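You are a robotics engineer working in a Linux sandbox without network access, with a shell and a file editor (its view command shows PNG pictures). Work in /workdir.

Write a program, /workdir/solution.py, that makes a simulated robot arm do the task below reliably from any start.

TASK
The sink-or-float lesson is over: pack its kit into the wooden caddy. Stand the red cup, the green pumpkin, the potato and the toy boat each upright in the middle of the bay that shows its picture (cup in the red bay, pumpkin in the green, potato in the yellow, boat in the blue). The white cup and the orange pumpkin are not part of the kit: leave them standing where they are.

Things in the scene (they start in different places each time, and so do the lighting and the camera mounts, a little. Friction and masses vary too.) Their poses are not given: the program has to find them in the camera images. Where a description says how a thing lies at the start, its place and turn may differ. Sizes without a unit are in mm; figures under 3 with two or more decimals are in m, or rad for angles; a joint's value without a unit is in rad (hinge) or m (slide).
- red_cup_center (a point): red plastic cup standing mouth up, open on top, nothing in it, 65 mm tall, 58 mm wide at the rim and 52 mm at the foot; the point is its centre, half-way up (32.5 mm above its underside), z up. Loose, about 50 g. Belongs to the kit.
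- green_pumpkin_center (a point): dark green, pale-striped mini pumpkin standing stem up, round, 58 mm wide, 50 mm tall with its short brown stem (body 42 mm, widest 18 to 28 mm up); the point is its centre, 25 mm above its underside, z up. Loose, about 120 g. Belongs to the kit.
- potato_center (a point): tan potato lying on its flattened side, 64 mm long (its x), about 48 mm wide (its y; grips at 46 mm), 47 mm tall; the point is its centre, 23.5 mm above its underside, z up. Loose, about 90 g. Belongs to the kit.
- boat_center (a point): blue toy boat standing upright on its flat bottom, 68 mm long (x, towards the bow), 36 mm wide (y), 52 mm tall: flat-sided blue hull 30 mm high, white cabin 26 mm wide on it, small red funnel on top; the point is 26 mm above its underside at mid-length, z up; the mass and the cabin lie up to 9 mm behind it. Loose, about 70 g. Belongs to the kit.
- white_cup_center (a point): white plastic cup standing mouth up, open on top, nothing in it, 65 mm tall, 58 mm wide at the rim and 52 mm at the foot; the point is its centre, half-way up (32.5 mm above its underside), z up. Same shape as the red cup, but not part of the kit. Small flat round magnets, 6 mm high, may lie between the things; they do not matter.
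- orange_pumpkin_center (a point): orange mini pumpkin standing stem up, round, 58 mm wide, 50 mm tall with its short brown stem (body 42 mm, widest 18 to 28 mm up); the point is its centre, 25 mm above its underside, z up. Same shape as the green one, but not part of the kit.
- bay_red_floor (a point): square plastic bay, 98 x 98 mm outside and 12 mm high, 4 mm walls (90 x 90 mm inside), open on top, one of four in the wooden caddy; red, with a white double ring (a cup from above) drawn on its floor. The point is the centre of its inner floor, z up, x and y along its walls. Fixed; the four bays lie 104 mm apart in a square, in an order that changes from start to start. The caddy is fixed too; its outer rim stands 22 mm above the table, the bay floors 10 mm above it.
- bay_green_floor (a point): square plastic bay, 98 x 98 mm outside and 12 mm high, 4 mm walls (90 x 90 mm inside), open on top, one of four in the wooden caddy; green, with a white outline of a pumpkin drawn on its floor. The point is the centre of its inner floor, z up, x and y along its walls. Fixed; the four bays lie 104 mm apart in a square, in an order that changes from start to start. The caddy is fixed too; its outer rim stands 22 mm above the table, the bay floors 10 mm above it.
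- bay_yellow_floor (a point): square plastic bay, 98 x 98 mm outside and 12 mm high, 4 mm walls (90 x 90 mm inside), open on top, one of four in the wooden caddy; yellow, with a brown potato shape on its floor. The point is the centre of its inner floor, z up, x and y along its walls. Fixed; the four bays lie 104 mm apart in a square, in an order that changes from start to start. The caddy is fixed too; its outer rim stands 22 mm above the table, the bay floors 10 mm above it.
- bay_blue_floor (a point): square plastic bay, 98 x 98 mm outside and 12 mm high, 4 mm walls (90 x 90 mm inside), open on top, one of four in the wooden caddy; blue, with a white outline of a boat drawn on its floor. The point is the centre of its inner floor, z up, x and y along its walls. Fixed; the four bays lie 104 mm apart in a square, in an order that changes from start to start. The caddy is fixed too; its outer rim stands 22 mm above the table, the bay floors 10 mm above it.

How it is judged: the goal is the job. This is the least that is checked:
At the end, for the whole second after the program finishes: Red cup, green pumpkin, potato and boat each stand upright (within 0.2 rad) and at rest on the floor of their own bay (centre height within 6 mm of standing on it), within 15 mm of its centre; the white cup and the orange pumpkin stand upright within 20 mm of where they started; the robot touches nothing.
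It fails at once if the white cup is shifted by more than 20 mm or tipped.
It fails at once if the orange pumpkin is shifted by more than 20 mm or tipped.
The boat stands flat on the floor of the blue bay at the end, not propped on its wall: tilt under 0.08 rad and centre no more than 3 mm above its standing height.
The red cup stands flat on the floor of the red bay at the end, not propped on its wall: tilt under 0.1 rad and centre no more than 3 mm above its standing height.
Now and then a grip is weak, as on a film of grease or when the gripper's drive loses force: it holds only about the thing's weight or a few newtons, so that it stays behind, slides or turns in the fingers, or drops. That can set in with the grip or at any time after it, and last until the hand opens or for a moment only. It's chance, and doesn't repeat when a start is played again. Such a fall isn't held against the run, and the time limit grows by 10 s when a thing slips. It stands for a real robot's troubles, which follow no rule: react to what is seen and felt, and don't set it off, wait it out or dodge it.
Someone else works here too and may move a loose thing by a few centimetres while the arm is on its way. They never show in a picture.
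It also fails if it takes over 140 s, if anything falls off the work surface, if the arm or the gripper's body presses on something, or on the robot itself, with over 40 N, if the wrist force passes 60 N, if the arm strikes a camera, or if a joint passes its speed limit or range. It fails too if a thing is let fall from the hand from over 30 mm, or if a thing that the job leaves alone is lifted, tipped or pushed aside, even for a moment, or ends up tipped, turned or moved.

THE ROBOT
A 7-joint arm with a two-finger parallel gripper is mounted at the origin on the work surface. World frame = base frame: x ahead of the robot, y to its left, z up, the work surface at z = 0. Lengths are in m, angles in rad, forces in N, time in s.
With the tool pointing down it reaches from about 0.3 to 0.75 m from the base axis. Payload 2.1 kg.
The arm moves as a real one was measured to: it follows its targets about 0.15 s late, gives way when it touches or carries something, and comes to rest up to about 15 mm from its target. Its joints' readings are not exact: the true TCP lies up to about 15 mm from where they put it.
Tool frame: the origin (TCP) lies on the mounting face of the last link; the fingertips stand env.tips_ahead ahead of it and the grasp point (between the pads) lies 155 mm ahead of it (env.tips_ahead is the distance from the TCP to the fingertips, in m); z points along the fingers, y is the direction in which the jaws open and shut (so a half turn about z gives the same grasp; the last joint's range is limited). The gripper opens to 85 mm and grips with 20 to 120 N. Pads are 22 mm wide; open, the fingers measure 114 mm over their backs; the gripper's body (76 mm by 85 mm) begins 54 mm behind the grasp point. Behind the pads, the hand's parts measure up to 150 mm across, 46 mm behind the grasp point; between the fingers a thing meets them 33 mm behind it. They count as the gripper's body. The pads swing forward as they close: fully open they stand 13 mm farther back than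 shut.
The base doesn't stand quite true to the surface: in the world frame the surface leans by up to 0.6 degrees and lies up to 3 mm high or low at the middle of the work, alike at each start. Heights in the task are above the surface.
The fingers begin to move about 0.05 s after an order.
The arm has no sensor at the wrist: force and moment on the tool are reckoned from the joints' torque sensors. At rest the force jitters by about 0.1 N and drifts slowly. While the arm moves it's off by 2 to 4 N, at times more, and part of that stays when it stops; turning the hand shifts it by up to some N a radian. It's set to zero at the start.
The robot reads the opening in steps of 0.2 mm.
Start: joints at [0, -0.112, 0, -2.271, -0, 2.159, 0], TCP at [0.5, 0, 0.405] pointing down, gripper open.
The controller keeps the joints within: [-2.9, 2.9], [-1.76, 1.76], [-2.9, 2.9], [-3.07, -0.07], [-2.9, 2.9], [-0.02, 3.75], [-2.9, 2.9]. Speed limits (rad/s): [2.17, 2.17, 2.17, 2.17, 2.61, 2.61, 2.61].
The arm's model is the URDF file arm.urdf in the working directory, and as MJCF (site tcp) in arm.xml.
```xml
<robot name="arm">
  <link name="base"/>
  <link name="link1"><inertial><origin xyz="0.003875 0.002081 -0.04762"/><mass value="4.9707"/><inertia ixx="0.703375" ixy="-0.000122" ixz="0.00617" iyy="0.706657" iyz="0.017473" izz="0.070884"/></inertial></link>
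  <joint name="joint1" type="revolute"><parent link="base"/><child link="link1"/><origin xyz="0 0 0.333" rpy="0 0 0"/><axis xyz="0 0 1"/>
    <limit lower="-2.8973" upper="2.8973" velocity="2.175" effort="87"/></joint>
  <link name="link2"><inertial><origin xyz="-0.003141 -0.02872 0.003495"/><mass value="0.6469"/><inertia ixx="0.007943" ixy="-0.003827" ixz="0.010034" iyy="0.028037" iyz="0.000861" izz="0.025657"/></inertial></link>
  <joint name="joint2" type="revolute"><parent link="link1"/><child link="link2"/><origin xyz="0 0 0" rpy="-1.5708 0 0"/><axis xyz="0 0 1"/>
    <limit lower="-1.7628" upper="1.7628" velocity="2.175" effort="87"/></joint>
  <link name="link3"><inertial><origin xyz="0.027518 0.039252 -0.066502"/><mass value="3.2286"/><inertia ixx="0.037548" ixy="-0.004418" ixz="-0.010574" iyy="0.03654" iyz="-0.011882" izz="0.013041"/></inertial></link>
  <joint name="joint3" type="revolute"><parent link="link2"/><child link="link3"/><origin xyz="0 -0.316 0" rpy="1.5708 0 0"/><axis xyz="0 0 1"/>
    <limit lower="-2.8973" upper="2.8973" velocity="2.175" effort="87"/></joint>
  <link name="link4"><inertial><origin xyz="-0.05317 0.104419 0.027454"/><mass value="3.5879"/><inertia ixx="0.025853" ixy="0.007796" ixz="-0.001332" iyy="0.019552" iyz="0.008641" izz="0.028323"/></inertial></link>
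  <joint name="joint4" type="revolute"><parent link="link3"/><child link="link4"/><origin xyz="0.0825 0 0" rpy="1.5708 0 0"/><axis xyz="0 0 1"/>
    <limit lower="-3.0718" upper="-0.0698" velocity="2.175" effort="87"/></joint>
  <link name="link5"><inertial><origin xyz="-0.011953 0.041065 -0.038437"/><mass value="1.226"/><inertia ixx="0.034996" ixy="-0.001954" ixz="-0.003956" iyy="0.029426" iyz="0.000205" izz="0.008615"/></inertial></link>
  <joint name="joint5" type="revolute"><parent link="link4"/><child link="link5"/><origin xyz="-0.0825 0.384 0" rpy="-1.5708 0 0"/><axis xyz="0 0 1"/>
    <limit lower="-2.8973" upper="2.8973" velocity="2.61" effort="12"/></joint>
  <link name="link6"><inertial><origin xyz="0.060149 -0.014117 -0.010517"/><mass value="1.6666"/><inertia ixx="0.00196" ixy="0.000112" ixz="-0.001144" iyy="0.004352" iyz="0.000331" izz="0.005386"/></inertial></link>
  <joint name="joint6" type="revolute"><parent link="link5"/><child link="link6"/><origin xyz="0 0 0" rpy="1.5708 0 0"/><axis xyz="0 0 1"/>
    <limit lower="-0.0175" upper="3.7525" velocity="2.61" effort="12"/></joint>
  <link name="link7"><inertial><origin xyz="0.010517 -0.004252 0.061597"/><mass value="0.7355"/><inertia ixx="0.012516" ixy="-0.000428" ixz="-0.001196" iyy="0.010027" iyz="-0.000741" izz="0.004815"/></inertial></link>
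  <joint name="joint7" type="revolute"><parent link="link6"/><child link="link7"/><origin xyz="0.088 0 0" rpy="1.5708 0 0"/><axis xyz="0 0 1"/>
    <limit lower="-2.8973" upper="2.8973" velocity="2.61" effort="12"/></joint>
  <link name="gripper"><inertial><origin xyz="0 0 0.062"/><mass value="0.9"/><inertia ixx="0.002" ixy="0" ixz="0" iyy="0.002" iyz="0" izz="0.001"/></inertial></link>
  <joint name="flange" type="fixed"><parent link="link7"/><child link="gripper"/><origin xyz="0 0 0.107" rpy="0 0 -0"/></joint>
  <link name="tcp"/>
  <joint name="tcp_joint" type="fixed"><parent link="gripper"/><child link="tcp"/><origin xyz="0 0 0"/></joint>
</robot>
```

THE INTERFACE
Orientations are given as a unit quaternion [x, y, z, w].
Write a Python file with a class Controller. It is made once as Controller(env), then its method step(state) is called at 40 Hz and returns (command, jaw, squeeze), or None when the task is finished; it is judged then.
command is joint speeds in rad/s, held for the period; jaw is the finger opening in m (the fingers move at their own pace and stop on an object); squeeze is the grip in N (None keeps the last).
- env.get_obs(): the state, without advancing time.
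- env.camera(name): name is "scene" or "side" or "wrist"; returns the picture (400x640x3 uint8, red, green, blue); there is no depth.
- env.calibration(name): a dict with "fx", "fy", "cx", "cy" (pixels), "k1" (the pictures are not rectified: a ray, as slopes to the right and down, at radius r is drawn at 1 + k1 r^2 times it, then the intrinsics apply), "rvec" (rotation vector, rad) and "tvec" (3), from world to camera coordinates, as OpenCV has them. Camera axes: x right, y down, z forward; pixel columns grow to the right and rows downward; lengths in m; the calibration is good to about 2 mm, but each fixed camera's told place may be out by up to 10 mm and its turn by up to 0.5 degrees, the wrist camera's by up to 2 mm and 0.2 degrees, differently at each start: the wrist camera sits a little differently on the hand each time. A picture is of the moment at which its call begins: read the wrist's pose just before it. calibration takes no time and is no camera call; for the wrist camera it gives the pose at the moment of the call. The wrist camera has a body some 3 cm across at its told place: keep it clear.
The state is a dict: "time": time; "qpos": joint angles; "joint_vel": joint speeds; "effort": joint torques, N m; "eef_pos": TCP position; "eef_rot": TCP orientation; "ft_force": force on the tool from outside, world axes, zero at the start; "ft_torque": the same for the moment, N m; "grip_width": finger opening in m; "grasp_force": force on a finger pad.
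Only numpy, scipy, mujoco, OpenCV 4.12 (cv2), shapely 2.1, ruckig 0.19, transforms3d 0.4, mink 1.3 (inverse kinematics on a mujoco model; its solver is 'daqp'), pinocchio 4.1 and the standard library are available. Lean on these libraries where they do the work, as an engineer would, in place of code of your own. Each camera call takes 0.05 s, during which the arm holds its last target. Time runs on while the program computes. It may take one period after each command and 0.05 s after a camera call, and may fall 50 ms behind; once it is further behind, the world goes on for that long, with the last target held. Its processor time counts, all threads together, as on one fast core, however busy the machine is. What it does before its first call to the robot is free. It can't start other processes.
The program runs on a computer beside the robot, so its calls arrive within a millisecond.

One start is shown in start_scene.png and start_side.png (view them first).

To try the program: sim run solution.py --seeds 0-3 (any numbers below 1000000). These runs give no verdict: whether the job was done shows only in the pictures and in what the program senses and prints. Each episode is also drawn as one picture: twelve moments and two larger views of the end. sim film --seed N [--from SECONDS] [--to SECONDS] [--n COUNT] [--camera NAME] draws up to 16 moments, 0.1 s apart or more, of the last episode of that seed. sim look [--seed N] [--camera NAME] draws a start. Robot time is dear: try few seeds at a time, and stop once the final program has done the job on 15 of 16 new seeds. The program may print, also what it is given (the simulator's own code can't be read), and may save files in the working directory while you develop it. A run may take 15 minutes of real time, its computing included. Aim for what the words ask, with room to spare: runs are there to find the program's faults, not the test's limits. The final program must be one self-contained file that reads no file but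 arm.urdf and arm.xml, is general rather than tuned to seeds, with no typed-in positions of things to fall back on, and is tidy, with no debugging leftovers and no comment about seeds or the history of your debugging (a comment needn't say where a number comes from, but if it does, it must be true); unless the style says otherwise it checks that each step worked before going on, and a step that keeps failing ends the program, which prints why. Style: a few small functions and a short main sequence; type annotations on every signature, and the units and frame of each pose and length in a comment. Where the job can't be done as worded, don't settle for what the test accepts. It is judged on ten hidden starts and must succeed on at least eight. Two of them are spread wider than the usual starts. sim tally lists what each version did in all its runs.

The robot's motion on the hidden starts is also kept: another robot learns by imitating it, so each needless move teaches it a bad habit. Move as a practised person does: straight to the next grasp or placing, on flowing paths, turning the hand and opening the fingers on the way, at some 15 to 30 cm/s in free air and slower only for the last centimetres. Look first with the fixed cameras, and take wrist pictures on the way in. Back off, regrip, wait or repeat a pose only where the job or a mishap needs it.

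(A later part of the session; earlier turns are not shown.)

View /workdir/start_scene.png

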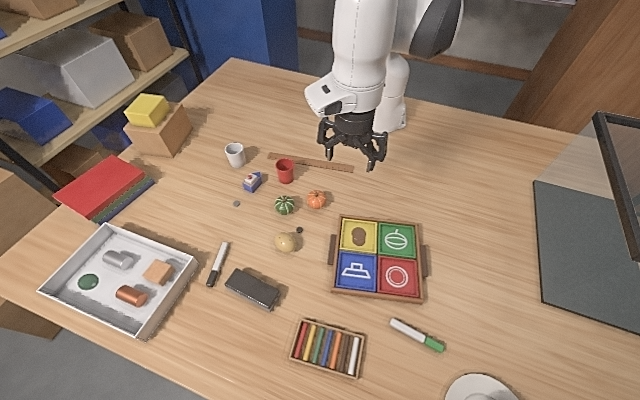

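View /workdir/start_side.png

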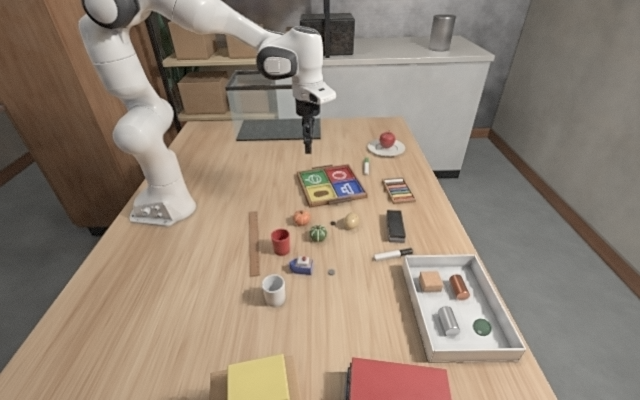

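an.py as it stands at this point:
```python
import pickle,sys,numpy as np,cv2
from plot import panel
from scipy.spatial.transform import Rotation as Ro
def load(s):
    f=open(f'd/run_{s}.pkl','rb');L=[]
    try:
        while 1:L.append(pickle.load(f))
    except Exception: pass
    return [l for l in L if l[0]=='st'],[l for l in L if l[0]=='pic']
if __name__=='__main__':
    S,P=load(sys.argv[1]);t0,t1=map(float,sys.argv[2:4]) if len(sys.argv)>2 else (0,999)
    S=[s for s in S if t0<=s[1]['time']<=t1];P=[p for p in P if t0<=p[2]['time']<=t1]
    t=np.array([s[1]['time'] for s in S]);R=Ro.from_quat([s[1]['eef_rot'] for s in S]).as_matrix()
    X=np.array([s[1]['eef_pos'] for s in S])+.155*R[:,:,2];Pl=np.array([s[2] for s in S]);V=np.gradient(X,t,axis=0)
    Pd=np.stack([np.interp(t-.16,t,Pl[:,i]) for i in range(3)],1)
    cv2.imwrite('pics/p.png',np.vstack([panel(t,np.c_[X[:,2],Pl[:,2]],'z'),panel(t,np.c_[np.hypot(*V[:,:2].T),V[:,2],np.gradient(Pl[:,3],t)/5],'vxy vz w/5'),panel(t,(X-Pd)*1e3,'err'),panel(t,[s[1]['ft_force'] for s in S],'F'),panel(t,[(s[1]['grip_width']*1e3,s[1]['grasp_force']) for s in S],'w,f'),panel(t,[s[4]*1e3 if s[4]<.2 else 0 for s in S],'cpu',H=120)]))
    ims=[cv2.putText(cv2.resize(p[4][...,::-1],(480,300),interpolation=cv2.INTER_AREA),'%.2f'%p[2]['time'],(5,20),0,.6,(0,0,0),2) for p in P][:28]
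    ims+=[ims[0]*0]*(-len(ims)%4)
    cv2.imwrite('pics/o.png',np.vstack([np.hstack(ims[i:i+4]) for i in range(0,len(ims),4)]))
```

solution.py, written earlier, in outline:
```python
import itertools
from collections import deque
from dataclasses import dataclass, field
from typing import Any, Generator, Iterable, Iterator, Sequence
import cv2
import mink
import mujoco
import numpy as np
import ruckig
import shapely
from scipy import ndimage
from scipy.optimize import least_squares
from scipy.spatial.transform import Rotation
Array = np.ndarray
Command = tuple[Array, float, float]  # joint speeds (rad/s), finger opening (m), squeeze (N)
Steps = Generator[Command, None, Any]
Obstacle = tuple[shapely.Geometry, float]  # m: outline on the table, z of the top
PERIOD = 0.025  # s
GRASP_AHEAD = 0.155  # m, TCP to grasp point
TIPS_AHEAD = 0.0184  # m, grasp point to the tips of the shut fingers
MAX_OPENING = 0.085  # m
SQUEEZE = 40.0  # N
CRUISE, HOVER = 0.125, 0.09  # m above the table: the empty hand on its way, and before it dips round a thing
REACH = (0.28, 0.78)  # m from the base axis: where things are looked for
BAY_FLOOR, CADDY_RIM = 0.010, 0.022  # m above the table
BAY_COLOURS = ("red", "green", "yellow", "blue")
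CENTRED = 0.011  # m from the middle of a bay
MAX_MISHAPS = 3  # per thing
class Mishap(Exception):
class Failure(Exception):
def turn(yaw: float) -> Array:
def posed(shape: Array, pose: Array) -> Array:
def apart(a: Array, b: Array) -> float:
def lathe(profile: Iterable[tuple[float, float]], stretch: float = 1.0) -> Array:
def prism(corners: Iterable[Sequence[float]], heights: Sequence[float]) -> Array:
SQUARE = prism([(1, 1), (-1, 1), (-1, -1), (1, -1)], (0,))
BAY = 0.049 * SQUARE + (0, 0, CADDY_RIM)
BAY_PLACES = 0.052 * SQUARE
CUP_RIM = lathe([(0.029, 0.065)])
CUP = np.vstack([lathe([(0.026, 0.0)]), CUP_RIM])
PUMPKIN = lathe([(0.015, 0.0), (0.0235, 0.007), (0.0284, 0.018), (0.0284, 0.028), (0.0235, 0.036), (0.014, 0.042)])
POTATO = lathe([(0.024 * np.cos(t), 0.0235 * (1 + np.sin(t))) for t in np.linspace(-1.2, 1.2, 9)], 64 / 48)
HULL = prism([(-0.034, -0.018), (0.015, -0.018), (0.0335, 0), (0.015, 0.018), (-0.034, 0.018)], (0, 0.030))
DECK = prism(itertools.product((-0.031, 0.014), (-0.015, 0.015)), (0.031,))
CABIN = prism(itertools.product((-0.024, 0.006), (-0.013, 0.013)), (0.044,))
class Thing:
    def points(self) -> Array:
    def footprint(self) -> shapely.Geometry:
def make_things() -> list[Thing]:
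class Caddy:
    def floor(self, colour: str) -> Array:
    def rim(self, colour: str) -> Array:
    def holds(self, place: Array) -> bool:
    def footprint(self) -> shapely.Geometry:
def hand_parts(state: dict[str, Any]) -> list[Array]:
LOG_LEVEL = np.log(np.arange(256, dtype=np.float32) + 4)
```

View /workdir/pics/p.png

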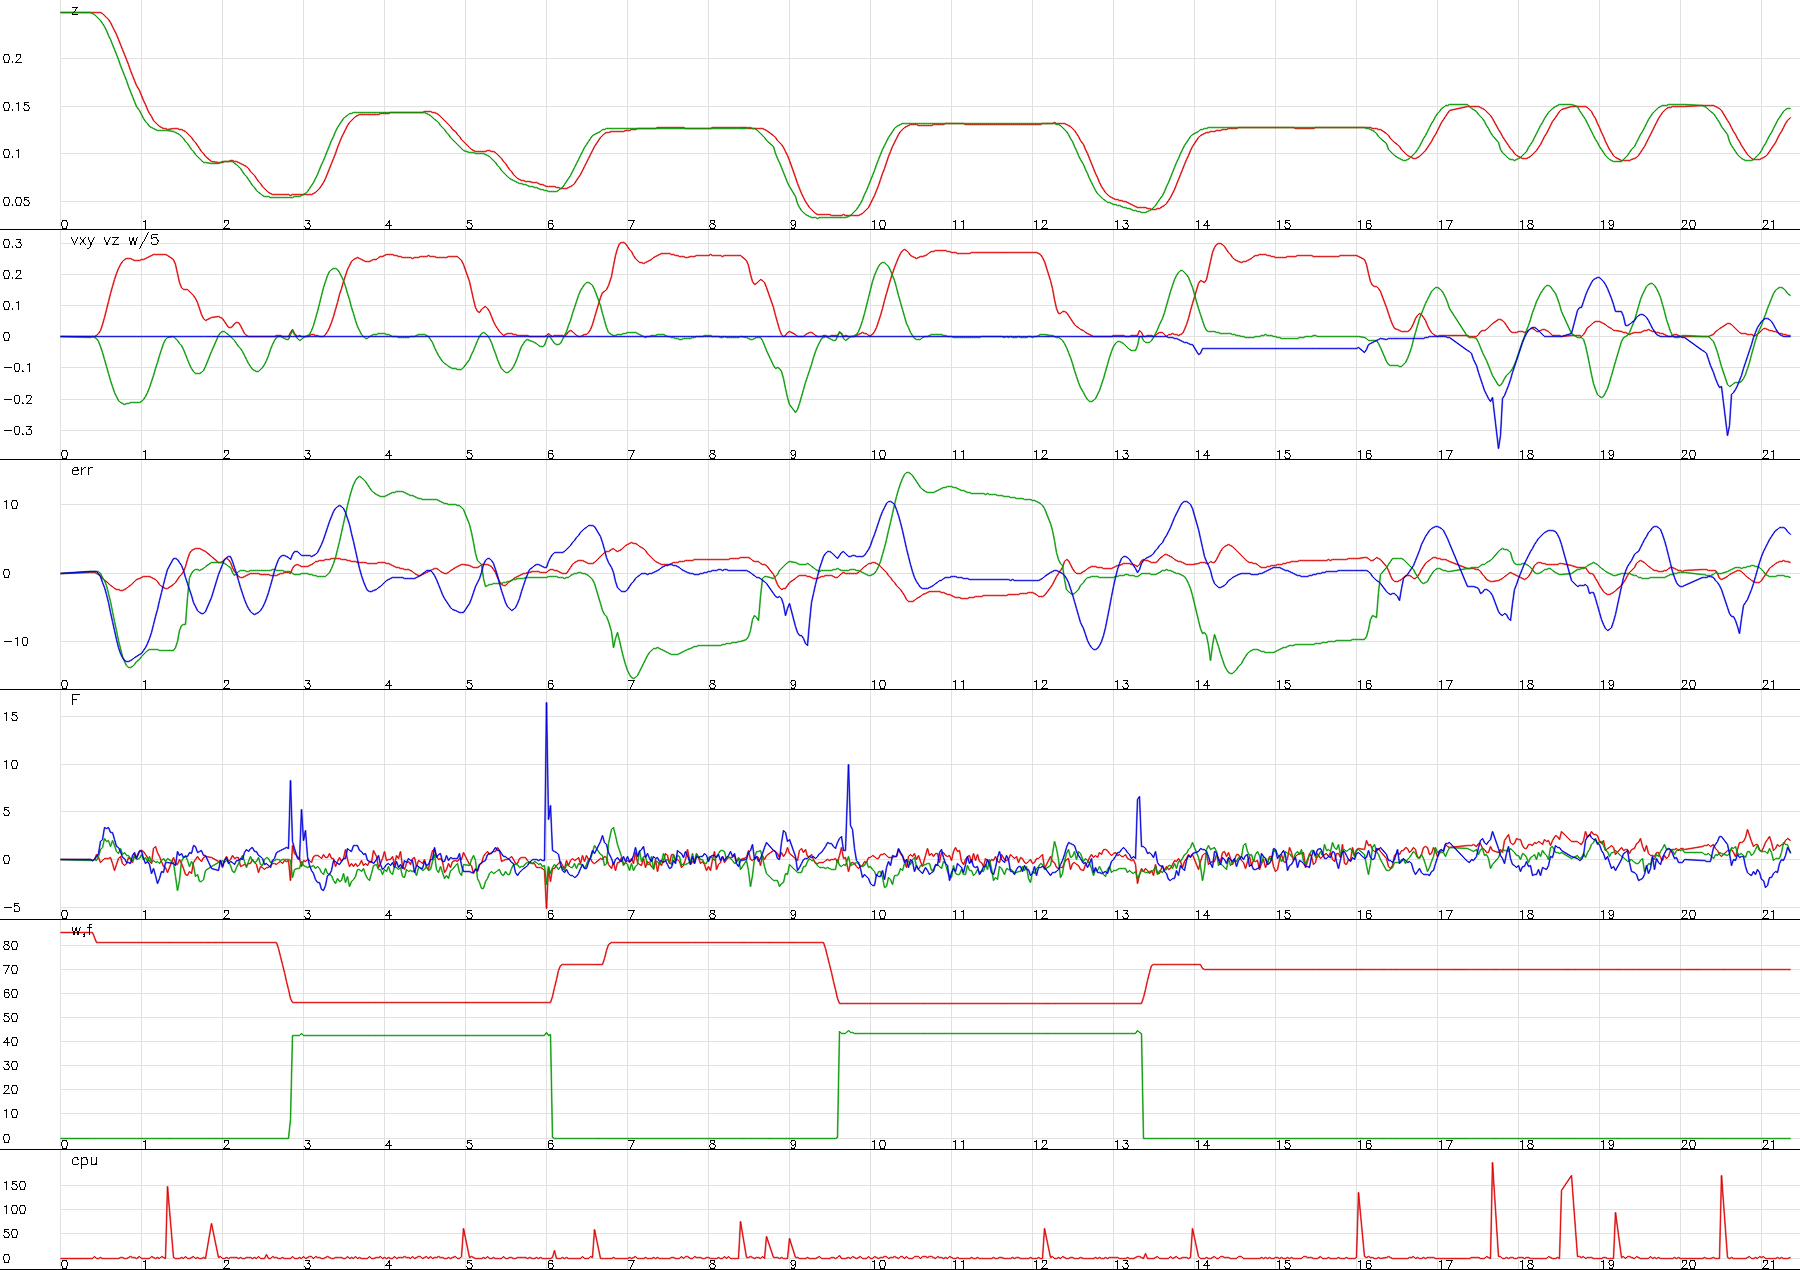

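```bash
cd /workdir; cat > t8.py <<'E'
from solution import *
from an import load
import sys
S,P=load(sys.argv[1]);ims=[]
for p in P:
    if p[1]=='wrist' and float(sys.argv[2])<p[2]['time']<float(sys.argv[3]):
        v=View(p[4],p[3],hand_parts(p[2]),True);m,h=pixels_of(v,'tan',[]);o=p[4][...,::-1].copy();o2=o.copy();o2[v.mask('tan')>0]=(0,0,255);o2[m>0]=(0,255,255)
        ims.append(np.vstack([o,o2,cv2.cvtColor((100+v.sallow*1000).clip(0,255).astype('u1'),8)]))
cv2.imwrite('pics/z.png',np.hstack(ims[:3]))
E
python t8.py 18 15.5 17.5
```

View /workdir/pics/z.png

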